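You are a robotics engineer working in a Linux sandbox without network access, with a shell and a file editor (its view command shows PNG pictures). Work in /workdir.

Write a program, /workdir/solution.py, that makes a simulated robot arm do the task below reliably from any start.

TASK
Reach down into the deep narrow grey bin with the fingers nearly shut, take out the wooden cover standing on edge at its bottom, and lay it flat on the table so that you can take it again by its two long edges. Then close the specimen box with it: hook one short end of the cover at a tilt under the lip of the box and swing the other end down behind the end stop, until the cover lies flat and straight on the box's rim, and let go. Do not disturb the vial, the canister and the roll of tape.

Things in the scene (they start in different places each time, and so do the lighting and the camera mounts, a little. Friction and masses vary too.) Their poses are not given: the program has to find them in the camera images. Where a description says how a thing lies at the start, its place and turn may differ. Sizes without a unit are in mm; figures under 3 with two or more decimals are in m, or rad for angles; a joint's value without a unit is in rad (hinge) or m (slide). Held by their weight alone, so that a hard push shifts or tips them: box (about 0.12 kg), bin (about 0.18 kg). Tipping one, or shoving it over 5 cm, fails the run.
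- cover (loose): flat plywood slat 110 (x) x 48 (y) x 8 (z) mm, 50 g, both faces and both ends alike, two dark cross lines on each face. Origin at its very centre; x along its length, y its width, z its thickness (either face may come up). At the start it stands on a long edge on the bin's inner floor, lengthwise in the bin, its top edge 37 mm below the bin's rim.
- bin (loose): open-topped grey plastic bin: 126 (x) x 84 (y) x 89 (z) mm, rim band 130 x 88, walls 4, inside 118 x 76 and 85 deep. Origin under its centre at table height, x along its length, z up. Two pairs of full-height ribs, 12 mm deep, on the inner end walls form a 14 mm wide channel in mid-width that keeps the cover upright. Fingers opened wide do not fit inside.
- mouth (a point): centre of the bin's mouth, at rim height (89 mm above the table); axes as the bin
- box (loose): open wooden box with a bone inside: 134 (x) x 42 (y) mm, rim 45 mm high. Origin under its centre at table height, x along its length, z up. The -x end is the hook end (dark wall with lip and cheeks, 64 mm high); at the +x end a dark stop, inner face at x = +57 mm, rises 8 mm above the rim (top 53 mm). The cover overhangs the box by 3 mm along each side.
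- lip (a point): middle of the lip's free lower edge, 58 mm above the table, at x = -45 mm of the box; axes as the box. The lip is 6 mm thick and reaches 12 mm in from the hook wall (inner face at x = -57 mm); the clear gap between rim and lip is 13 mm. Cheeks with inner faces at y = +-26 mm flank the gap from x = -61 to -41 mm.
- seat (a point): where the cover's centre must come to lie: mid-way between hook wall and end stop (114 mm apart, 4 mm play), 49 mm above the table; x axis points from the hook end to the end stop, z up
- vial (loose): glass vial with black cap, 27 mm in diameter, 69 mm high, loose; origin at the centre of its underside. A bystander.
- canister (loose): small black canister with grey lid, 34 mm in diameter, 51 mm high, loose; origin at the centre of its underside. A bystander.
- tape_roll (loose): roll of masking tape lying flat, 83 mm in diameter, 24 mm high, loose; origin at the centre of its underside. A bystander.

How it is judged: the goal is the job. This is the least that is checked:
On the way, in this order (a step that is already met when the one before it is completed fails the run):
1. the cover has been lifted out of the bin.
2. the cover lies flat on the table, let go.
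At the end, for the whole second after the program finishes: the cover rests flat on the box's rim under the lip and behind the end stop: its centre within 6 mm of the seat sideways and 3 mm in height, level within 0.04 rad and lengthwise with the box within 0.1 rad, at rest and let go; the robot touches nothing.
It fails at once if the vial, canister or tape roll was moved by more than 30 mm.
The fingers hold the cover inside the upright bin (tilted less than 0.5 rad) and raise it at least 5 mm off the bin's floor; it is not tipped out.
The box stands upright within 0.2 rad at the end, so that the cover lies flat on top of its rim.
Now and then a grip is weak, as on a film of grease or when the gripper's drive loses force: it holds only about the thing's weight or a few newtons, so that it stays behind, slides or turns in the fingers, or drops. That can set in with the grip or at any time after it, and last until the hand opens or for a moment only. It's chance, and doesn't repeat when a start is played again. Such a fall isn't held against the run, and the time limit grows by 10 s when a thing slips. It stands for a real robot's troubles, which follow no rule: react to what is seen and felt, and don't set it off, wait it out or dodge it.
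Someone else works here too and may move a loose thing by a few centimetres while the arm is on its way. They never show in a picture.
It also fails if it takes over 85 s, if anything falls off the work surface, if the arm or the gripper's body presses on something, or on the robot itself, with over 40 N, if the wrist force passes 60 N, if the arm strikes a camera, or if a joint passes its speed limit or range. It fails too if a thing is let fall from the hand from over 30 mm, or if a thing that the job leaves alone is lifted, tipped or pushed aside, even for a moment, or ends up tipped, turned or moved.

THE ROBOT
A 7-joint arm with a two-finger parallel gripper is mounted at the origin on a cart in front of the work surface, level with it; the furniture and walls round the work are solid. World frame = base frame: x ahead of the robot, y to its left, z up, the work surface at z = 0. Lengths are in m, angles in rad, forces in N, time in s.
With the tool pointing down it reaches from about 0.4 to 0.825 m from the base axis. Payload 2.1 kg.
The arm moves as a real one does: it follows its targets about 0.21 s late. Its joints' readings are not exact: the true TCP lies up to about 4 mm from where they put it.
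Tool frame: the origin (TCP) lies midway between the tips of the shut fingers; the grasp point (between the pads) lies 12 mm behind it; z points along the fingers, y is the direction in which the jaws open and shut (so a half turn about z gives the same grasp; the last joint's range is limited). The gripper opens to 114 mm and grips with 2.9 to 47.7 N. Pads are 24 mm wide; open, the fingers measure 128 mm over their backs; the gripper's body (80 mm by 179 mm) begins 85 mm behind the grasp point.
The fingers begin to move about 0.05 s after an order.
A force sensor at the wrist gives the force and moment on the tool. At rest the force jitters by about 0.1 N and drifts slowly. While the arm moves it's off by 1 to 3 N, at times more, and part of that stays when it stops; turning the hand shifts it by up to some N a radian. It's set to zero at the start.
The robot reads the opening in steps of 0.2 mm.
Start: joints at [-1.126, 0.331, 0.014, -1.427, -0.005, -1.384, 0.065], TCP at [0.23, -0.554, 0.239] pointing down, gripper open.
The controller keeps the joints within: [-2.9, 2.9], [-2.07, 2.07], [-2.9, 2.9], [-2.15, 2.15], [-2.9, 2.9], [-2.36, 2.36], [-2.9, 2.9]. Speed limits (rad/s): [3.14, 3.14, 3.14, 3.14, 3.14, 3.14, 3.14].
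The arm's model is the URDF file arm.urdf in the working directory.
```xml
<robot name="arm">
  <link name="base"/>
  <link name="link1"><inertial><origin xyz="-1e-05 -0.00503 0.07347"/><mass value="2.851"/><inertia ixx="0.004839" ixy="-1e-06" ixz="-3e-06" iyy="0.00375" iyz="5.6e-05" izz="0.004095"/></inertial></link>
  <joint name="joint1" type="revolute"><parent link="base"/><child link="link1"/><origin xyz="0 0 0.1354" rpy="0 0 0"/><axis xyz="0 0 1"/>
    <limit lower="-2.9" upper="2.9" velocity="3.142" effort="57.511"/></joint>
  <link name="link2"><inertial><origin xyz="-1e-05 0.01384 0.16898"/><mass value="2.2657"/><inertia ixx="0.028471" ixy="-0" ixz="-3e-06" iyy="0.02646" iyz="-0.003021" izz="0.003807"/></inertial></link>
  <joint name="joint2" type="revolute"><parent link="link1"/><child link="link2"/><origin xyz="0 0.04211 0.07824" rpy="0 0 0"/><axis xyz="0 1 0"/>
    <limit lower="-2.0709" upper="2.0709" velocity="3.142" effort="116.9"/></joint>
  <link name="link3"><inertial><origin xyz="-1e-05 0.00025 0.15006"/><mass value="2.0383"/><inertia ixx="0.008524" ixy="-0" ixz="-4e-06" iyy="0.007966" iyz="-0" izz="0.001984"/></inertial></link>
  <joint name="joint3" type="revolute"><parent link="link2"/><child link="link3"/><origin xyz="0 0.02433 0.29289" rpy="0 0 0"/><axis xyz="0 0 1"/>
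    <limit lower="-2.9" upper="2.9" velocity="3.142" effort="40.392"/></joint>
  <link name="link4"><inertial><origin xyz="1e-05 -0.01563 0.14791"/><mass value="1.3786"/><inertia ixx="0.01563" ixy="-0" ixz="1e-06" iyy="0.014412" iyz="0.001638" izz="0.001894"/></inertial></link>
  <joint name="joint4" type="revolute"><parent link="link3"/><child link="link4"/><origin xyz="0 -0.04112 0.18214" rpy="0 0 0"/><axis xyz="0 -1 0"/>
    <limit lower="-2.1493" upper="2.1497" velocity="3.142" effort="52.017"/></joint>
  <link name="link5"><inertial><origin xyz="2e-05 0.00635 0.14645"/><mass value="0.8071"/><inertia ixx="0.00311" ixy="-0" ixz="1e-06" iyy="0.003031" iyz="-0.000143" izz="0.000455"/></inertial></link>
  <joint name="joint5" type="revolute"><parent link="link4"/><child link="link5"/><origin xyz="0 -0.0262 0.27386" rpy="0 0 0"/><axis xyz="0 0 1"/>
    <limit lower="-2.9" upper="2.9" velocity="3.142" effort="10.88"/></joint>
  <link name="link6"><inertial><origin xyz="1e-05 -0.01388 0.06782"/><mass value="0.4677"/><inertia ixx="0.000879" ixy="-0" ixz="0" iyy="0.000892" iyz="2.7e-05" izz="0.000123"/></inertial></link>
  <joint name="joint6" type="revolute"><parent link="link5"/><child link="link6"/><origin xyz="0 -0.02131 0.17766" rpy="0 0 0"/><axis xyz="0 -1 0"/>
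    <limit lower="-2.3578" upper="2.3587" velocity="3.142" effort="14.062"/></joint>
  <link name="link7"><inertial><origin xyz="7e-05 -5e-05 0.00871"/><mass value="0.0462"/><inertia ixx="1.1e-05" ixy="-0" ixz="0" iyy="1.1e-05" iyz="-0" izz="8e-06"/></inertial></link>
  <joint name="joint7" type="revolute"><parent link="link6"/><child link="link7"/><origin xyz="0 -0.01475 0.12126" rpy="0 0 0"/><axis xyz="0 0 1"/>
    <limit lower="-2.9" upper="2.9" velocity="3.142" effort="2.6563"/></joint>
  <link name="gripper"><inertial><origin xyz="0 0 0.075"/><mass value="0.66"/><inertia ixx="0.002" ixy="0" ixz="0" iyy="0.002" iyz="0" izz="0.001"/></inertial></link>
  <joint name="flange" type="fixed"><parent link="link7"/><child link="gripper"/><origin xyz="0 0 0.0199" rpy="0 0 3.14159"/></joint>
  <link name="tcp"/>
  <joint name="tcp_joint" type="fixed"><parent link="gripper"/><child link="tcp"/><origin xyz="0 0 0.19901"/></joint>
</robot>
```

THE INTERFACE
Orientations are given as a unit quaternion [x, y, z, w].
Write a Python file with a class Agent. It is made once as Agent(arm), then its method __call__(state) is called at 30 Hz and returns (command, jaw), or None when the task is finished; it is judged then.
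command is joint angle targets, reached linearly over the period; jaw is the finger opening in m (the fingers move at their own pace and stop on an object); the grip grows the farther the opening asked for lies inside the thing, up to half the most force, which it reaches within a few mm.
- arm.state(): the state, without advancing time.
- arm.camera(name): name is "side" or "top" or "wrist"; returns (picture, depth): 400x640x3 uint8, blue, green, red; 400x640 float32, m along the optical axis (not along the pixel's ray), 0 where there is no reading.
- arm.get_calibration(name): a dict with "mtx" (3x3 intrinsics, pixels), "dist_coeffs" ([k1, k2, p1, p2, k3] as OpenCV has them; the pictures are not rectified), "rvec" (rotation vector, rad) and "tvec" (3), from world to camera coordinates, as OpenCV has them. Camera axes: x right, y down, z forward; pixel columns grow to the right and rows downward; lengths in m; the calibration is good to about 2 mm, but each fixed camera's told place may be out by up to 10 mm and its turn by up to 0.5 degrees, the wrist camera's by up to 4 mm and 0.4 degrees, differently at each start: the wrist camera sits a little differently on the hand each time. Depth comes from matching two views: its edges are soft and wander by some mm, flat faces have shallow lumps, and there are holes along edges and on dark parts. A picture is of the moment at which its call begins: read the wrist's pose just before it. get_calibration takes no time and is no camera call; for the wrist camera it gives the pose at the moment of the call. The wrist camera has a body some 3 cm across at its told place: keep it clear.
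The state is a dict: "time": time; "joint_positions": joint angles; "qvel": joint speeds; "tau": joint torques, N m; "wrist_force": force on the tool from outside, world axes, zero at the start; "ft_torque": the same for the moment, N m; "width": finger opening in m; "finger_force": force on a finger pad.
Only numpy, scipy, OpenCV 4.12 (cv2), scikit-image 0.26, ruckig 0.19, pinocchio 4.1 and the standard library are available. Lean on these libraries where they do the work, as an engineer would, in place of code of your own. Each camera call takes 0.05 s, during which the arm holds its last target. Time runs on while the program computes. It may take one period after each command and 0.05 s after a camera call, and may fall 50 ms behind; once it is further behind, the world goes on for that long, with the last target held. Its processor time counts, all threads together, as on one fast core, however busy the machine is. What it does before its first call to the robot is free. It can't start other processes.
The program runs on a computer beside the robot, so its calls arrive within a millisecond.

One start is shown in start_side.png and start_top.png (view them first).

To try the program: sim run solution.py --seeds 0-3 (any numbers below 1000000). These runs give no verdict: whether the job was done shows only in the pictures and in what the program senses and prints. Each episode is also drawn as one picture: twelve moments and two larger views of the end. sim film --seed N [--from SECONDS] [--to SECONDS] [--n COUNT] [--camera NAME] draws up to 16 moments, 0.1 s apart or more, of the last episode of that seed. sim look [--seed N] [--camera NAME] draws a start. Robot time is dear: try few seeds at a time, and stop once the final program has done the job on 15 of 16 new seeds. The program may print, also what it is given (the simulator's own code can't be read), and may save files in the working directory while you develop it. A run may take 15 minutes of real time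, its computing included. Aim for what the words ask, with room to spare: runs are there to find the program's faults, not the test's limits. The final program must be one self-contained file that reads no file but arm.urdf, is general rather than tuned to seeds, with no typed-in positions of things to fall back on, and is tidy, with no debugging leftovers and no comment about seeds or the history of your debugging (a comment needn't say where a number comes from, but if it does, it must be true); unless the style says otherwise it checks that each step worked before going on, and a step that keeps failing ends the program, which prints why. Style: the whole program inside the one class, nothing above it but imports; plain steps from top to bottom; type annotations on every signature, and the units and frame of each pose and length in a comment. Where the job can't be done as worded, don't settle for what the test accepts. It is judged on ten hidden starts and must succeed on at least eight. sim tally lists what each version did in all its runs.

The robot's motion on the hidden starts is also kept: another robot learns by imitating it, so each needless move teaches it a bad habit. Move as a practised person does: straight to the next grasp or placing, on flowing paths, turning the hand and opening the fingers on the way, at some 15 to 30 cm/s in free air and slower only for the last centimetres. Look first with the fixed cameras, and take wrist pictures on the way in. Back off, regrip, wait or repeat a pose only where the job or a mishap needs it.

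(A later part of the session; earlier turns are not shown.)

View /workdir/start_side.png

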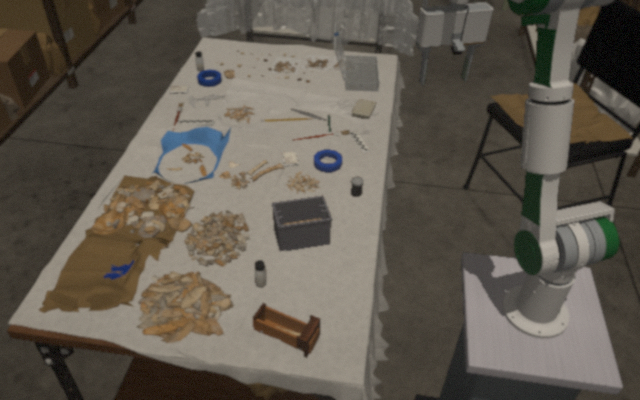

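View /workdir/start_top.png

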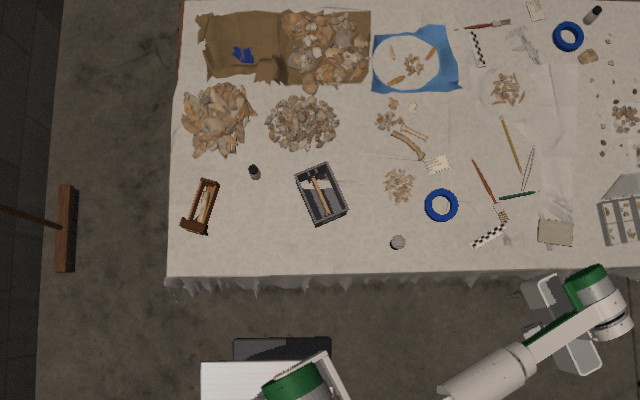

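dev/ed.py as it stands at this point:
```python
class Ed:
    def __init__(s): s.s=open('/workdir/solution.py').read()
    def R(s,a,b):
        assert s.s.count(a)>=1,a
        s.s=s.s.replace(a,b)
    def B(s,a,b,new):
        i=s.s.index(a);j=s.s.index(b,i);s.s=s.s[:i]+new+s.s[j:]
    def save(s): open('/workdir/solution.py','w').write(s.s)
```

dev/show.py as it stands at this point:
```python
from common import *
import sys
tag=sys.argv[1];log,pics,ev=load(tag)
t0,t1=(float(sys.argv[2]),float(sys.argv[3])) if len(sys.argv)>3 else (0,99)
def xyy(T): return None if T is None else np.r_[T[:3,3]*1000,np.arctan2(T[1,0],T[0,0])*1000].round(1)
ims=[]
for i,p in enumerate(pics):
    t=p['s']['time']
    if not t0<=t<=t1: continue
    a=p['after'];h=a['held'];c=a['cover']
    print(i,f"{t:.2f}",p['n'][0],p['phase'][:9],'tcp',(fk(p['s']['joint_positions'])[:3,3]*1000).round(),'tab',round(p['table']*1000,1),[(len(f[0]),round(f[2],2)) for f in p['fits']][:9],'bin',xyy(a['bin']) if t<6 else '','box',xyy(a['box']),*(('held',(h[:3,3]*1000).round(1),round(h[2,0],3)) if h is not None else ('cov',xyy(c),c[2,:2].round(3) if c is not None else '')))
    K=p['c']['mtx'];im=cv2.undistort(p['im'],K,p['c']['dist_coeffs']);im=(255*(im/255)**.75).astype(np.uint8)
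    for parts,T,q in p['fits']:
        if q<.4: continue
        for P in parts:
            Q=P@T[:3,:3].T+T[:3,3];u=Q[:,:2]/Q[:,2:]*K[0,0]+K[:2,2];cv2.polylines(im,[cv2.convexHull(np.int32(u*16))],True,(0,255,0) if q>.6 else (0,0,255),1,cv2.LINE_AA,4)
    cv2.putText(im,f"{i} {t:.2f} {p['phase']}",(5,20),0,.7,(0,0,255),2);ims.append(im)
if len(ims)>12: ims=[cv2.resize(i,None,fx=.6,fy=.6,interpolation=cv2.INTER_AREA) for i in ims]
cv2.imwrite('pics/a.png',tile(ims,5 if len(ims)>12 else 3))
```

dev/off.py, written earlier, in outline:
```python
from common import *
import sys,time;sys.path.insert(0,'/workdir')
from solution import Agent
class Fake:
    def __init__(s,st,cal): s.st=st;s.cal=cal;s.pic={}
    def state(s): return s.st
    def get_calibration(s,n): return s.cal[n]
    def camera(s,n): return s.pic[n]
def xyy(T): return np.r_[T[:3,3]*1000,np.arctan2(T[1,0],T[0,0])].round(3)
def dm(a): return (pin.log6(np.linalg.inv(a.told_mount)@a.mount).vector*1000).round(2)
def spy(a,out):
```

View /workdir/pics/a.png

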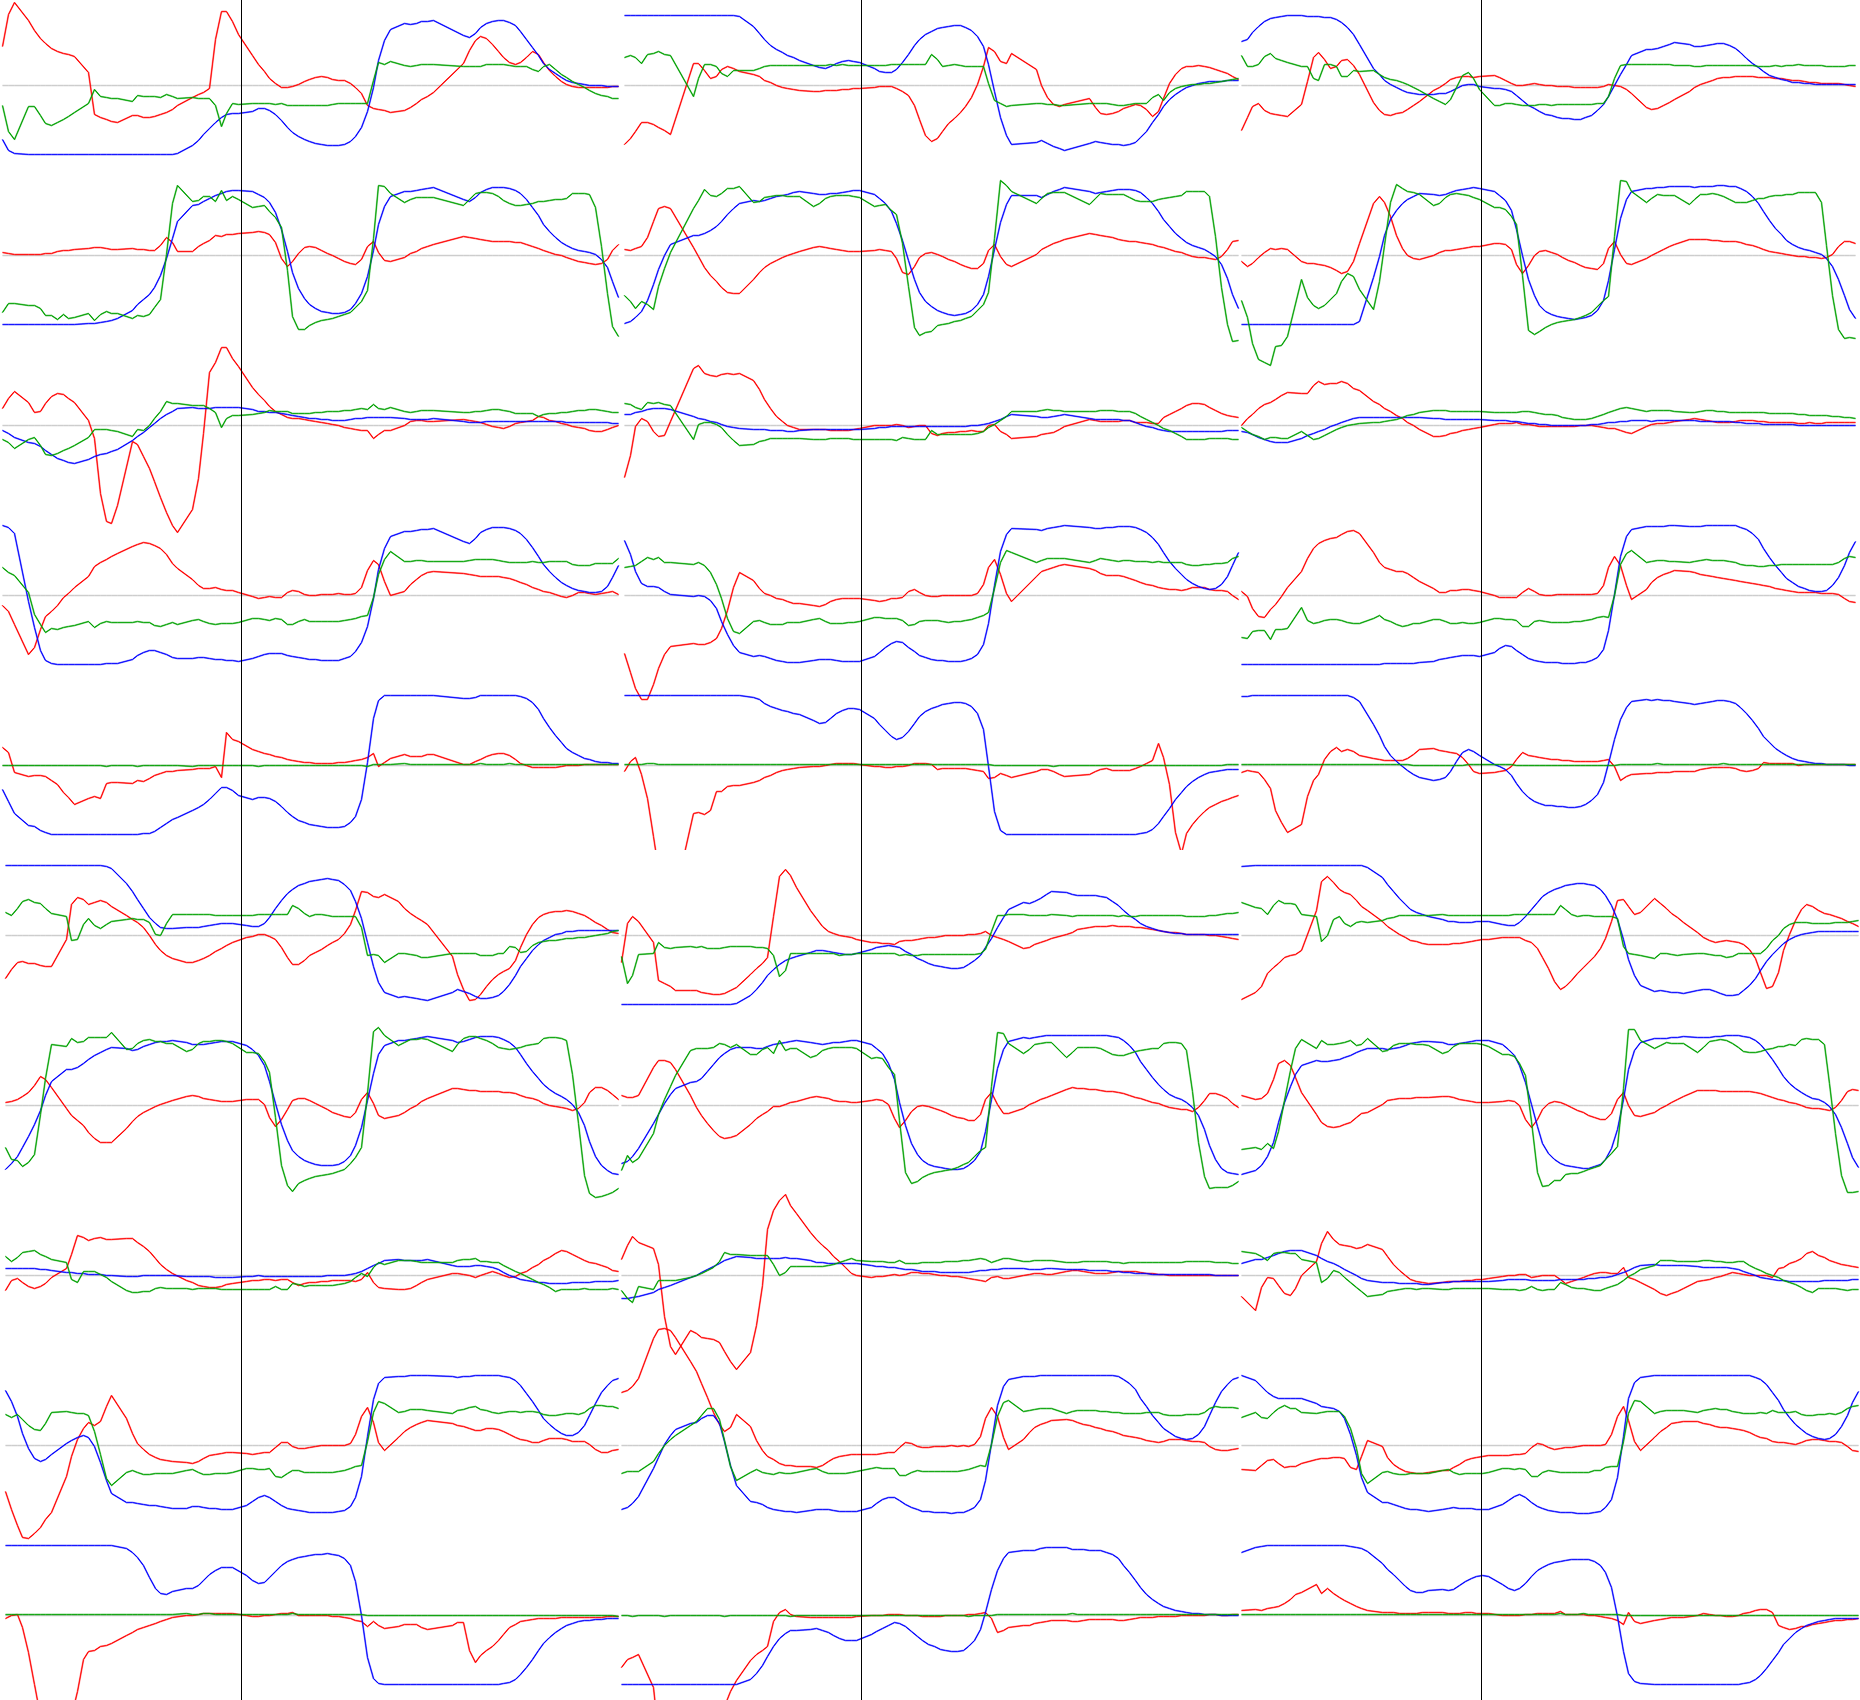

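```bash
cd /workdir; cat > dev/p4.py <<'E'
from ed import Ed
e=Ed();R=e.R
R("HOOK_GAP = 0.0016","HOOK_GAP = 0.0018")
R("self.hooked(-0.028, gap,","self.hooked(-0.026, gap,")
R("""self.hooked(-0.034, self.HOOK_GAP, self.HOOK_TILT),
                                 self.track_box_and_cover, 0.08, near=0.0005)""","""self.hooked(-0.026, self.HOOK_GAP, self.HOOK_TILT),
                                 self.track_box_and_cover, 0.08, near=0.005)""")
R("self.hooked(-0.0545,","self.hooked(-0.0547,")
R("self.hooked(-self.LENGTH / 2, 0.0003, 0.0)","self.hooked(-0.0554, 0.0005, 0.0)")
R("""                self.halt()
                reason = trouble""","""                height = (self.goal - self.remaining())[2]
                self.halt()
                self.goal[2] = max(self.goal[2], height)
                reason = trouble""")
R("""            raise RuntimeError("the hand ran into something")""","""            self.halt()
            raise RuntimeError("the hand ran into something")""")
R("""        if self.distance(above()) > 0.012:
""","""        if not self.is_lined_up():
""")
R("""    def is_in_bin(self)""","""    def is_lined_up(self) -> bool:
        \"\"\"Whether the hand can go straight along its fingers to the grasp.\"\"\"
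        ends = np.array([(-self.LENGTH / 2, 0, 0), (self.LENGTH / 2, 0, 0)])
        offsets = self.move(np.linalg.inv(self.grasp()) @ self.target(), ends) - ends  # m, tool frame
        return (abs(offsets[:, :2]).max(0) < [0.012, 0.007]).all() and np.ptp(offsets[:, 2]) < 0.02

    def is_in_bin(self)""")
e.B("        self.jaw = min(max(self.state","    # ---------------------------------------------------------------- where",'''        self.jaw = self.NARROW_JAW if self.state["width"] < self.NARROW_JAW + 0.002 else self.WIDE_JAW
        yield from self.wait_for_fingers()
        x, y, z, yaw = self.goal[:4]
        high = self.BIN_RIM + 0.06  # m, a height of the TCP that clears everything
        near = [(x, y, max(z, min(self.cover[2, 3] + 0.04, z + 0.05)))]
        for place in near + [(x, y, high), (*self.bin[:2, 3], high), (*self.box[:2, 3], high)]:
            self.aim(self.pose(*place, yaw) @ self.DOWN, self.FAST)
            yield from self.settle(0.01)
            view = self.look("wrist")
            self.follow_bin(view)
            if self.find_cover(view):
                self.track_box(view)
                break
        else:
            raise RuntimeError("the cover is nowhere to be seen")
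        if not self.is_lined_up() and not self.is_seated():
            self.aim(self.pose(*self.goal[:2], high, yaw) @ self.DOWN, self.FAST)
            yield from self.travel(0.02)
            self.aim(self.pose(*self.cover[:2, 3], high, yaw) @ self.DOWN, self.FAST)
            yield from self.travel(0.03)

''')
e.save()
E
python3 dev/p4.py; cat > dev/inject.py <<'E'

Traced = Agent
class Agent(Traced):
    def __call__(s,st):
        r=super().__call__(st)
        if r is not None and s.tag in PLAN:
            name,delay,length=PLAN[s.tag];t=[t for t,n in s.ev if n==name]
            if t and 0<=st['time']-t[0]-delay<length:
                if not hasattr(s,'w0'): s.w0=st['width'];print('forced drop at',round(st['time'],2),(s.hand()[:3,3]*1000).round())
                return r[0],s.w0+.004
        return r
E
cat > dev/runi.sh <<'E'
cd /workdir; (cat solution.py dev/hook.py; echo "PLAN=$2"; cat dev/inject.py) > dev/faulty.py; sim run dev/faulty.py --seeds $1
E
bash dev/runi.sh 0-5 "{'33801':('lay_down',.85,.2),'12377':('lay_down',1.2,.2),'85368':('lay_down',1.9,.2),'55919':('carry_to_box',1.1,.2),'93463':('carry_to_box',1.8,.2),'84294':('hook_and_swing',.45,.2)}"
```

```text
seed 0: ran (23.63 s, 1.4 s of it while the program computed)
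  peaks (forces smoothed over 0.04 s; joint_speed as a share of its limit): {'wrist_N': 3.54, 'joint_speed': 0.59}
  printed:
    1.4 s, lay_out: the bin is not where it was
    forced drop at 7.17 [ 528. -212.   84.]
    7.5 s, lay_out: the cover slipped out of the fingers
    The box is closed.
    33801 0.0:take_cover 1.4:recover 3.9:take_cover 6.3:lay_down 6.3:lift 7.5:recover 8.7:take_cover 10.7:lay_down 10.7:lift 15.6:take_cover 17.1:carry_to_box 17.1:lift 19.4:hook_and_swing 21.2:let_go
    seat mm [-1.2  1.1  0.1] tilt [-0.002 -0.008] yaw 0.007 mount [-0.9 -2.4 -0.8  0.5  1.   0.8]
seed 1: ran (18.51 s, 0.92 s of it while the program computed)
  peaks (forces smoothed over 0.04 s; joint_speed as a share of its limit): {'wrist_N': 5.84, 'joint_speed': 0.63}
  printed:
    2.8 s, lay_out: the bin is not where it was
    forced drop at 9.31 [518. 185. 136.]
    9.7 s, lay_out: the cover slipped out of the fingers
    14.0 s, lay_out: the cover slipped out of the fingers
    17.2 s, lay_out: the fingers did not close on the cover
    Giving up: lay_out failed 4 times, last because the fingers did not close on the cover.
    12377 0.0:take_cover 2.8:recover 6.2:take_cover 8.1:lay_down 8.1:lift 9.7:recover 11.7:take_cover 13.3:lay_down 13.3:lift 14.0:recover 15.7:take_cover
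    seat mm [156.  247.1   2.7] tilt [0.556 0.709] yaw 0.343 mount [ 3.  -1.7 -1.1  0.9  0.8  0.1]
seed 2: ran (20.67 s, 0.84 s of it while the program computed)
  peaks (forces smoothed over 0.04 s; joint_speed as a share of its limit): {'wrist_N': 37.65, 'joint_speed': 0.38}
  printed:
    1.2 s, lay_out: the bin is not where it was
    5.1 s, lay_out: the hand ran into something
    forced drop at 10.11 [494. -82. 140.]
    10.5 s, lay_out: the cover slipped out of the fingers
    The box is closed.
    85368 0.0:take_cover 1.2:recover 3.7:take_cover 5.1:recover 6.5:take_cover 8.2:lay_down 8.2:lift 10.5:recover 12.3:take_cover 14.2:carry_to_box 14.2:lift 16.5:hook_and_swing 18.3:let_go
    seat mm [-0.7  0.6  0.1] tilt [-0.001  0.002] yaw 0.004 mount [ 0.2 -3.  -1.8  0.7 -1.6 -0.7]
seed 3: ran (26.64 s, 0.99 s of it while the program computed)
  peaks (forces smoothed over 0.04 s; joint_speed as a share of its limit): {'wrist_N': 2.97, 'joint_speed': 0.42}; upsets: ['box was moved 25 mm at 1.8 s']
  printed:
    2.5 s, lay_out: the bin is not where it was
    forced drop at 15.61 [ 609. -200.  112.]
    16.1 s, close_box: the cover slipped out of the fingers
    The box is closed.
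    55919 0.0:take_cover 2.5:recover 6.0:take_cover 7.9:lay_down 7.9:lift 13.2:take_cover 14.5:carry_to_box 14.5:lift 16.1:recover 17.7:take_cover 20.2:carry_to_box 20.2:lift 22.0:hook_and_swing 24.2:let_go
    seat mm [ 0.2 -0.2 -0.4] tilt [ 0.006 -0.006] yaw 0.002 mount [ 0.2 -0.2  0.2  0.7  0.7  0.6]
seed 4: ran (22.78 s, 0.37 s of it while the program computed)
  peaks (forces smoothed over 0.04 s; joint_speed as a share of its limit): {'wrist_N': 4.73, 'joint_speed': 0.59}
  printed:
    1.2 s, lay_out: the bin is not where it was
    forced drop at 13.82 [576. 116. 101.]
    14.2 s, close_box: the cover slipped out of the fingers
    The box is closed.
    93463 0.0:take_cover 1.2:recover 3.6:take_cover 5.7:lay_down 5.7:lift 10.8:take_cover 12.0:carry_to_box 12.0:lift 14.2:recover 15.5:take_cover 17.0:carry_to_box 17.0:lift 18.6:hook_and_swing 20.4:let_go
    seat mm [-1.5  1.  -0.2] tilt [0.001 0.003] yaw 0.004 mount [ 0.2  1.2 -2.4  0.1  0.2  0.2]
seed 5: ran (24.93 s, 0.42 s of it while the program computed)
  peaks (forces smoothed over 0.04 s; joint_speed as a share of its limit): {'wrist_N': 3.3, 'joint_speed': 0.64}
  printed:
    2.7 s, lay_out: the bin is not where it was
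    forced drop at 16.07 [ 466. -234.   57.]
    16.4 s, close_box: the cover slipped out of the fingers
    The box is closed.
    84294 0.0:take_cover 2.7:recover 5.0:take_cover 6.9:lay_down 6.9:lift 11.6:take_cover 12.8:carry_to_box 12.8:lift 15.6:hook_and_swing 16.4:recover 17.7:take_cover 19.1:carry_to_box 19.1:lift 20.7:hook_and_swing 22.6:let_go
    seat mm [0.2 0.  0. ] tilt [ 0.004 -0.002] yaw 0.005 mount [-0.3  2.7 -1.4 -0.3 -0.7 -0.1]
seed 0 drawn, picture: /workdir/pics/film_26_0.png
seed 1 drawn, picture: /workdir/pics/film_26_1.png
seed 2 drawn, picture: /workdir/pics/film_26_2.png
seed 3 drawn, picture: /workdir/pics/film_26_3.png
seed 4 drawn, picture: /workdir/pics/film_26_4.png
seed 5 drawn, picture: /workdir/pics/film_26_5.png
6 run
```

```bash
cd /workdir; sed -i 's/np.linalg.inv(self.grasp()) @ self.target(), ends/np.linalg.inv(self.grasp()) @ self.hand(), ends/' solution.py; python3 dev/show.py 55919 15 21; cp pics/a.png pics/b.png;  python3 dev/show.py 12377 9 21
```

View /workdir/pics/a.png

View /workdir/pics/b.png

```text
18 15.43 w lift tcp [ 619. -208.   97.] tab -1.3 [(1, 0.96)] bin  box [ 492.  -133.3   -1.3   63.7] held [-0.2 -0.4 -1.8] -0.002
19 15.78 w lift tcp [ 590. -185.  116.] tab -1.2 [(1, 0.0), (1, 0.0), (1, 0.0), (1, 0.0), (1, 0.0), (1, 0.0), (1, 0.0), (6, 1.0)] bin  box [ 491.7 -133.4   -1.2   62.6] held [-0.2 -0.4 -1.8] -0.002
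20 17.31 w recover tcp [ 553. -157.  152.] tab -1.1 [(2, 1.0), (1, 0.0), (1, 0.98), (1, 0.1), (1, 0.03), (1, 0.12), (1, 0.01), (1, 0.33), (1, 0.08)] bin  box [ 491.5 -132.7   -0.8   76. ] cov [ 579.6 -198.9    2.7 -234.5] [-0.01   0.012]
21 17.99 w take_cove tcp [ 573. -187.  146.] tab -1.2 [(4, 0.67), (1, 0.97), (6, 1.0)] bin  box [ 491.6 -132.    -0.4   90.5] cov [ 579.6 -199.     2.6 -233.2] [-0.  0.]
22 18.34 w take_cove tcp [ 580. -199.  121.] tab -1.2 [(4, 0.66), (1, 0.98), (6, 1.0)] bin  box [ 491.6 -131.9   -0.7   92.9] cov [ 579.7 -198.9    2.6 -232.3] [-0.  0.]
23 18.69 w take_cove tcp [ 579. -198.   91.] tab -1.2 [(4, 0.68), (1, 0.99), (6, 1.0)] bin  box [ 491.4 -131.7   -1.1   94. ] cov [ 579.8 -198.9    2.7 -232.9] [-0.  0.]
24 19.10 w take_cove tcp [ 580. -199.   61.] tab -1.2 [(4, 0.69), (1, 0.99), (6, 1.0)] bin  box [ 491.5 -131.7   -1.1   94.2] cov [ 579.8 -198.8    2.7 -232.2] [-0.  0.]
25 19.38 w take_cove tcp [ 580. -199.   37.] tab -1.2 [(4, 0.74), (1, 0.98), (6, 0.99)] bin  box [ 491.5 -131.7   -1.1   93.3] cov [ 579.9 -198.7    2.8 -231.5] [-0.  0.]
26 21.00 w lift tcp [ 577. -197.   76.] tab -1.2 [(1, 0.99), (6, 0.99)] bin  box [ 491.5 -131.8   -1.    93.8] held [-0.6 -0.3 -2.2] -0.003
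13 9.31 w lift tcp [518. 185. 136.] tab -2.7 [(1, 1.0)] bin  box [ 461.6 -151.6   -1.9  359. ] held [-1.7 -0.2  3. ] -0.018
14 10.96 w recover tcp [517. 123. 170.] tab -2.6 [(2, 0.89), (1, 0.0), (1, 0.95), (6, 1.0)] bin  box [ 462.4 -152.7   -1.1  359.8] cov [  505.8   171.6    57.9 -2847.3] [0.832 0.439]
15 11.96 w take_cove tcp [510. 163. 149.] tab -2.5 [(4, 0.73), (2, 0.9), (1, 0.97), (6, 1.0)] bin  box [ 462.5 -153.1   -0.9  360.9] cov [  505.9   171.5    58.5 -2846.9] [0.832 0.439]
16 12.31 w take_cove tcp [502. 164. 142.] tab -2.7 [(4, 0.69), (2, 0.9), (1, 0.94)] bin  box [ 462.5 -153.1   -0.9  360.9] cov [  505.9   171.6    58.1 -2847. ] [0.832 0.439]
17 13.32 t lay_down tcp [503. 165.  87.] tab -2.7 [] bin  box [ 462.5 -153.1   -0.9  360.9] held [ 1.1  0.  29.3] 0.884
18 15.28 w recover tcp [501. 167. 169.] tab -3.3 [(2, 0.18), (2, 0.15), (2, 0.88), (1, 0.0), (1, 0.99)] bin  box [ 462.5 -153.1   -0.9  360.9] cov [ 522.3  132.4   52.3 1268.5] [-0.901  0.001]
19 16.01 w take_cove tcp [514. 145. 153.] tab -3.1 [(4, 0.58), (2, 0.9), (1, 1.0)] bin  box [ 462.5 -153.1   -0.9  360.9] cov [ 521.9  132.6   51.8 1269.8] [-0.901  0.001]
20 16.36 w take_cove tcp [515. 116. 138.] tab -3.2 [(4, 0.68), (2, 0.99), (1, 1.0)] bin  box [ 462.5 -153.1   -0.9  360.9] cov [ 521.2  133.2   50.8 1268.7] [-0.901  0.001]
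```

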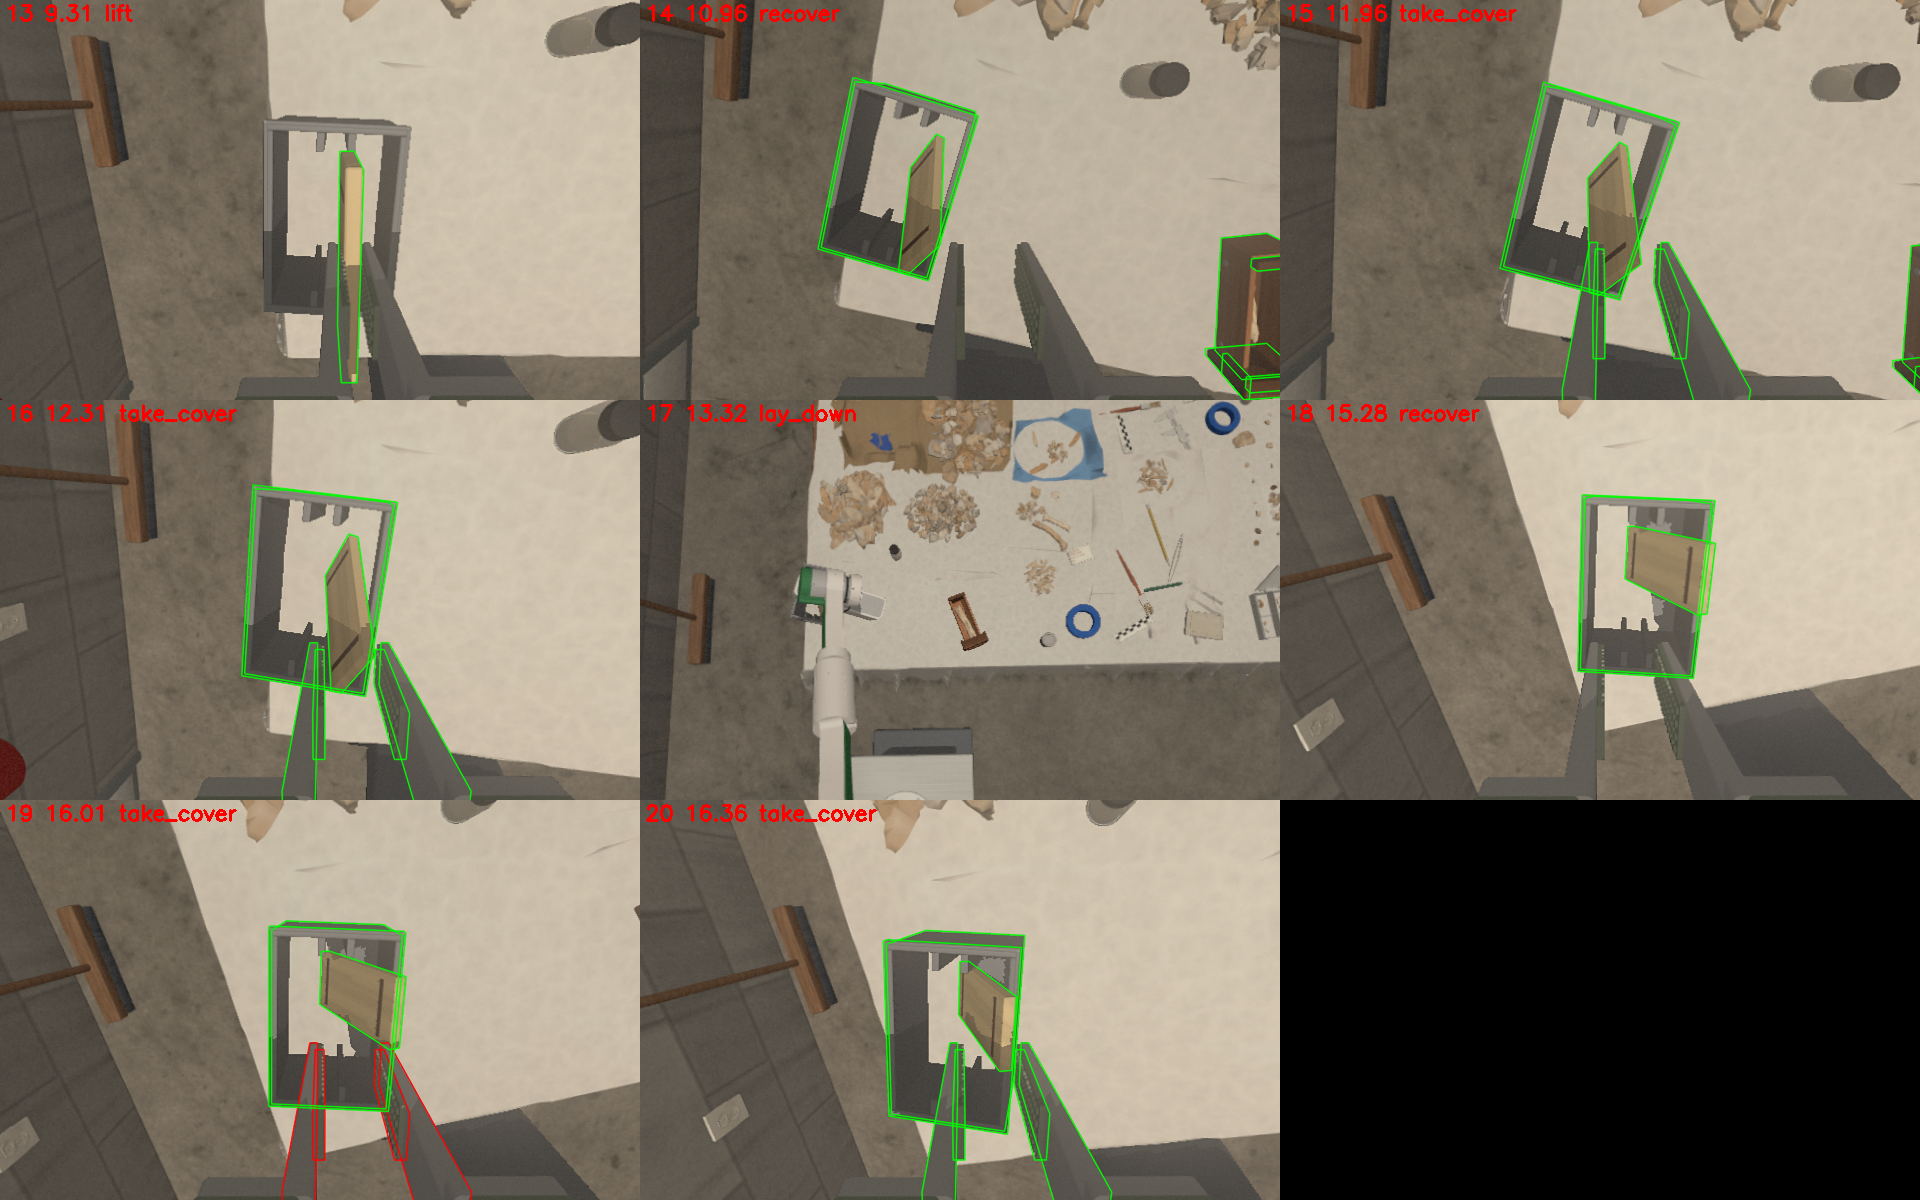

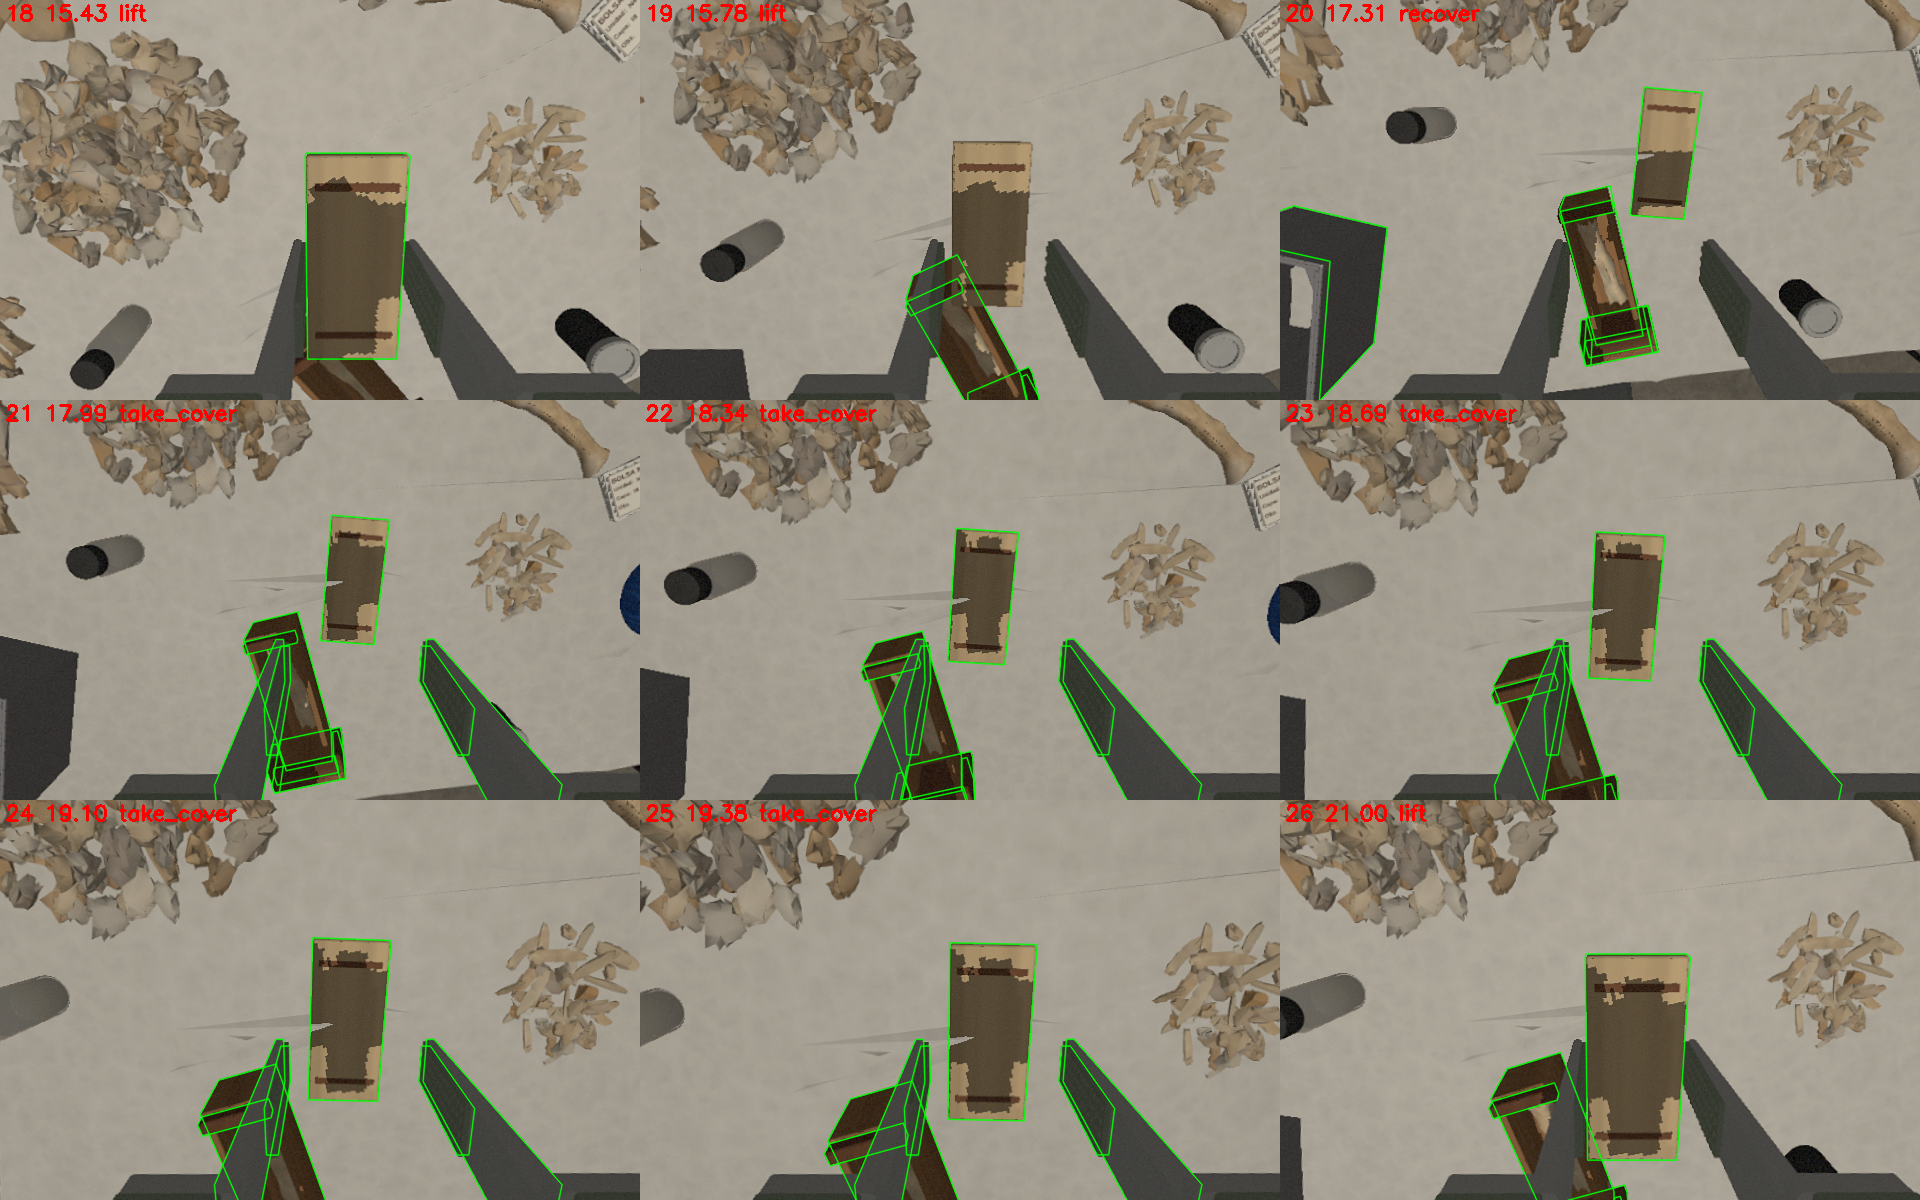

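```bash
cd /workdir; cat > dev/p5.py <<'E'
from ed import Ed
e=Ed();R=e.R
R("TRIES = 4 ","TRIES = 5 ")
R("    CLOTH = ","    OVERHEAD = 0.145  # m, a height of the TCP from which to look, clear of everything\n    CLOTH = ")
R("        self.rectifiers = {}\n","        self.grips = self.list_grips()\n        self.rectifiers = {}\n")
e.B("        if self.is_on_edge() or (self.held","        if not self.is_under_lip():\n            yield from self.carry",'''        if self.held is None:
            yield from self.take_cover()
        if not self.can_hook():
            yield from self.lay_out()
            yield from self.take_cover()
''')
e.B("    def take_cover","    def lay_down",'''    def take_cover(self) -> Iterator[None]:
        """Grips the cover: by its faces if it stands, by its long edges if it lies."""
        in_bin = self.is_in_bin()
        from_overhead = in_bin or self.hand()[2, 3] > self.BIN_RIM + 0.03

        def glance(view: SimpleNamespace) -> None:
            self.calibrate(view)
            self.track_box(view)

        def watch(view: SimpleNamespace) -> None:
            self.calibrate(view)
            if in_bin:
                self.track_bin(view)
            else:
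                self.track_cover(view)
            self.track_box(view)

        def above() -> np.ndarray:
            grasp = self.cover @ self.choose_grip().pose
            back = (self.OVERHEAD - grasp[2, 3]) / -grasp[2, 2] if from_overhead else 0  # m along the fingers
            return grasp @ self.pose(z=-max(back, 0.035))

        if self.distance(above()) > 0.25:
            yield from self.approach(above, glance, self.FAST, near=0.25, every=0.7)
        self.jaw = self.choose_grip().opening
        if not self.is_lined_up():
            yield from self.approach(above, watch, self.FAST, near=0.04 if from_overhead else 0.01)
        if in_bin and not self.bin_found:
            raise RuntimeError("the bin is not where it was")

        grip = self.choose_grip()
        self.jaw = grip.opening
        while abs(self.state["width"] - grip.opening) > 0.02:
            yield from self.tick()
        yield from self.close_in(lambda: self.cover @ grip.pose, watch, self.MEDIUM if from_overhead else 0.1, near=0.02)
        yield from self.settle(0.002)

        self.jaw = max(grip.size - 0.01, 0.0)
        yield from self.wait_for_fingers()
        if abs(self.state["width"] - grip.size) > 0.002:
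            raise RuntimeError("the fingers did not close on the cover")
        self.held = self.square_in_jaws(np.linalg.inv(self.hand()) @ self.cover, grip.size == self.THICKNESS)
        self.grip_width = self.state["width"]

''')
R("        on_edge = self.is_on_edge()\n        self.look","        on_edge = self.is_pinched()\n        self.look")
R("""            return self.tool_for(cover, site @ self.pose(roll=-side * lean))
""","""            tool = self.tool_for(cover, site @ self.pose(roll=-side * lean))
            lowest = self.move(tool, self.hand_points(self.grip_width))[:, 2].min()
            return self.pose(z=max(self.table + 0.002 - lowest, 0)) @ tool
""")
R("""        low_end = self.box @""","""        if not self.can_hook():
            raise RuntimeError("the cover has turned or slid too far in the fingers")
        low_end = self.box @""")
e.B("        high = self.BIN_RIM + 0.06","            self.aim(self.pose(*place, yaw)",'''        near = (x, y, max(z, min(self.cover[2, 3] + 0.04, z + 0.05)))
        overhead = [(*place, max(z, self.OVERHEAD)) for place in ((x, y), self.bin[:2, 3], self.box[:2, 3])]
        for place in [near] + overhead:
''')
e.B("        if not self.is_lined_up() and not self.is_seated():","    # ---------------------------------------------------------------- where",'''        if self.goal[2] < self.OVERHEAD - 0.01 and not self.is_seated() and not self.is_lined_up():
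            self.aim(self.pose(*overhead[0], yaw) @ self.DOWN, self.FAST)
            yield from self.settle(0.015)

''')
e.B("    def is_on_edge","    def is_lined_up",'''    def is_pinched(self) -> bool:
        """Whether the held cover is held by its faces."""
        return abs(self.held[1, 2]) > 0.7

    def can_hook(self) -> bool:
        """Whether the held cover is held by its long edges, about level and near its middle."""
        return self.is_under_lip() or (not self.is_pinched() and abs(self.held[2, 0]) < 0.4 and abs(self.held[0, 3]) < 0.02)

''')
R("""        offsets = self.move(np.linalg.inv(self.grasp()) @ self.hand(), ends) - ends  # m, tool frame
""","""        grasp = self.cover @ self.choose_grip().pose
        offsets = self.move(np.linalg.inv(grasp) @ self.hand(), ends) - ends  # m, tool frame
""")
R("""    def square_in_jaws""","""    # ---------------------------------------------------------------- grips and places

    def list_grips(self) -> list[SimpleNamespace]:
        \"\"\"The ways to hold the cover. Each has the tool's pose in the cover's frame, the cover's size (m) between
        the jaws, the opening (m) to go in with, and a cost that is 0 for a square grip at the middle.\"\"\"
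        # The turn that puts the gripped side up, the half height and size of the cover so turned,
        # the roomy opening, and the depths to which the fingertips may reach.
        kinds = [(self.pose(roll=np.pi / 2), self.WIDTH / 2, self.THICKNESS, self.NARROW_JAW, (self.PINCH_DEPTH, 0.015, 0.01)),
                 (self.pose(), self.THICKNESS / 2, self.WIDTH, self.WIDE_JAW, (self.THICKNESS - self.TIP_GAP, 0.004))]
        grips = []
        for (turn, half, size, opening, depths), flip in itertools.product(kinds, self.FLIPS):
            for depth, along, pitch, narrower in itertools.product(
                    depths, np.linspace(-0.045, 0.045, 7), np.linspace(-0.6, 0.6, 5), (0, 0.009)):
                grips.append(SimpleNamespace(
                    pose=flip @ turn @ self.pose(along, 0, half - depth, pitch=pitch) @ self.DOWN, size=size,
                    opening=opening - narrower,
                    cost=abs(along) / 0.03 + abs(pitch) / 0.25 + 2 * (1 - depth / depths[0]) + narrower / 0.02))
        return grips

    def choose_grip(self) -> SimpleNamespace:
        \"\"\"The plainest grip on the cover for which the hand has room and need not tilt or turn far.\"\"\"
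        tools = self.cover @ np.array([grip.pose for grip in self.grips])
        heading = self.cover[:2, 3] / np.linalg.norm(self.cover[:2, 3])
        if self.distance(self.cover) < 0.18:
            heading += self.target()[:2, 0]
        tilts = np.arccos(np.clip(-tools[:, 2, 2], -1, 1))
        costs = np.array([grip.cost for grip in self.grips]) + 2 * tilts
        costs[(tilts > 0.75) | (tools[:, :2, 0] @ heading < 0)] = np.inf
        for index in np.argsort(costs)[:np.isfinite(costs).sum()]:
            if self.has_room(tools[index], self.grips[index].opening):
                return self.grips[index]
        raise RuntimeError("the fingers have no room round the cover")

    def has_room(self, tool: np.ndarray, opening: float) -> bool:
        \"\"\"Whether the hand at a pose is clear of the table, the bin, the box and whatever else is mapped.\"\"\"
        points = self.move(tool, self.hand_points(opening))
        if points[:, 2].min() < min(self.table, self.cover[2, 3] - self.THICKNESS / 2):
            return False
        if (self.inside(points, self.bin, self.BIN_WALLS, 0.0015) | self.inside(points, self.box, self.BOX_BLOCKS, 0.0015)).any():
            return False
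        known = (self.inside(points, self.bin, self.BIN_BLOCKS, 0.025) | self.inside(points, self.box, self.BOX_BLOCKS, 0.025)
                 | self.inside(points, self.cover, self.COVER_BLOCKS, 0.025))
        mapped = self.heights[tuple(self.cells(points[:, :2]).T)]
        return not (~known & (mapped > np.maximum(points[:, 2] - 0.005, 0.025))).any()

    def hand_points(self, width: float) -> np.ndarray:
        \"\"\"Points (m, tool frame) on the fingers at an opening and on the face of the gripper's body.\"\"\"
        x, share, back = np.reshape(np.meshgrid((-0.012, 0, 0.012), (0, 0.5, 1), np.arange(0, 0.097, 0.006)), (3, -1))
        finger = np.c_[x, width / 2 + share * (0.007 + 0.045 * back), -back]
        return np.vstack([finger, finger * [1, -1, 1], np.array(self.BODY_PROBES) / 1000])

    def inside(self, points: np.ndarray, pose: np.ndarray, blocks: list, margin: float) -> np.ndarray:
        \"\"\"Which points lie within a margin (m) of the blocks of a thing at a pose.\"\"\"
        points, bounds = self.move(np.linalg.inv(pose), points)[:, None], np.array(blocks) / 1000
        return ((points > bounds[:, ::2] - margin) & (points < bounds[:, 1::2] + margin)).all(2).any(1)

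    def square_in_jaws""")
R("""        flips = [np.diag([a, b, a * b, 1.0]) for a, b in itertools.product((1, -1), repeat=2)]
        tools = [cover @ flip @ np.linalg.inv(self.held) for flip in flips]""","""        tools = [cover @ flip @ np.linalg.inv(self.held) for flip in self.FLIPS]""")
R("""into the tool's frame, fingers down
""","""into the tool's frame, fingers down
    FLIPS = [np.diag([a, b, a * b, 1.0]) for a in (1, -1) for b in (1, -1)]  # turns that leave the cover as it looks
""")
e.B("    # Points (mm) that need room","    FEWEST_POINTS",'''    # Points (mm) that need room: on the gripper's body and on the open fingers, in the tool frame,
    # and on the table, in the frame of the place where the cover is laid.
    BODY_PROBES = ([(x, y, -97) for x in (-40, -13, 13, 40) for y in range(-90, 91, 30)]
                   + [(x, y, z) for x in (-40, -13, 13, 40) for y in (-90, 90) for z in (-125, -155, -185)])
    FINGER_PROBES = [(0, side * (40 + back / 3), -back) for back in range(0, 91, 22) for side in (1, -1)]
    SITE_PROBES = [(x, y, 0) for x in range(-54, 55, 27) for y in range(-36, 37, 24)]

''')
R("np.array(self.HAND_PROBES)","np.array(self.BODY_PROBES + self.FINGER_PROBES)")
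R("        on_edge = self.is_on_edge()\n        sigma","        on_edge = self.is_pinched()\n        sigma")
R("on_edge","pinched")
R("""            self.cover = self.pose(*self.cover[:3, 3], self.yaw(self.cover))""","""            flat = self.pose(*self.cover[:3, 3], self.yaw(self.cover))
            self.cover = flat if self.cover[2, 2] > 0 else flat @ self.DOWN""")
R("""            if np.linalg.norm((target() - first)[:2, 3]) > 0.008:""","""            change = target() - first
            if np.linalg.norm(change[:2, 3]) > 0.008 or abs(change[:3, :3]).max() > 0.25:""")
R("""        if self.strokes and np.linalg.norm(force) > self.FORCE_LIMIT and self.remaining()[:3] @ force < 0:""","""        if np.linalg.norm(force) > self.FORCE_LIMIT and (self.target() - self.hand())[:3, 3] @ force < 0:""")
e.save()
E
python3 dev/p5.py; cat > dev/t5.py <<'E'
from off import *
for tag,i in (('12377',14),('12377',18),('55919',20),('55919',24),('93463',12),('93463',25),('33801',6),('84294',26)):
    log,pics,ev=load(tag);p=pics[i]
    arm=Fake(p['s'],{'wrist':p['c']});a=Agent(arm);arm.pic['wrist']=(p['im'],p['z']);a.mount=p['mount']
    for k in('bin','box','cover'):setattr(a,k,p['after'][k])
    a.look('wrist');t=time.process_time()
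    try:
        g=a.choose_grip();T=a.cover@g.pose;print(tag,i,p['phase'],xyy(a.cover),'->',a.coordinates(T),g.size,g.opening,round(g.cost,2),round(time.process_time()-t,3))
    except RuntimeError as x: print(tag,i,x,time.process_time()-t)
E
python3 dev/t5.py
```

```text
12377 14 recover [505.761 171.643  57.892  -2.847] -> [ 0.4891  0.1609  0.0993 -0.1005  0.4545  0.3874] 0.008 0.026 4.54 0.032
12377 18 recover [522.271 132.369  52.318   1.268] -> [0.5157 0.1113 0.0916 1.2668 0.5216 0.0013] 0.048 0.066 3.9 0.01
55919 20 recover [ 579.562 -198.929    2.655   -0.235] -> [ 0.5795 -0.1989 -0.0001 -0.2345  0.0096  0.0118] 0.048 0.066 0.0 0.002
55919 24 take_cover [ 579.805 -198.771    2.73    -0.232] -> [ 0.5798 -0.1988 -0.0001 -0.2322  0.      0.    ] 0.048 0.066 0.0 0.006
93463 12 lift [ 492.639 -206.814   23.38     2.892] -> [ 0.4927 -0.2068  0.0254 -0.2492  0.0057 -0.0042] 0.008 0.026 0.0 0.002
93463 25 lift [576.027 114.49   50.231   2.818] -> [ 0.5763  0.1144  0.0474 -0.324  -0.0951  0.0006] 0.048 0.066 0.0 0.002
33801 6 take_cover [ 528.103 -210.809   25.323    0.177] -> [ 0.5281 -0.2108  0.0273  0.1774 -0.0005  0.0035] 0.008 0.026 0.0 0.006
84294 26 lift [ 460.543 -233.653   52.499   -0.17 ] -> [ 0.4608 -0.2337  0.0497 -0.1699 -0.0773  0.0143] 0.048 0.066 0.0 0.006
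```

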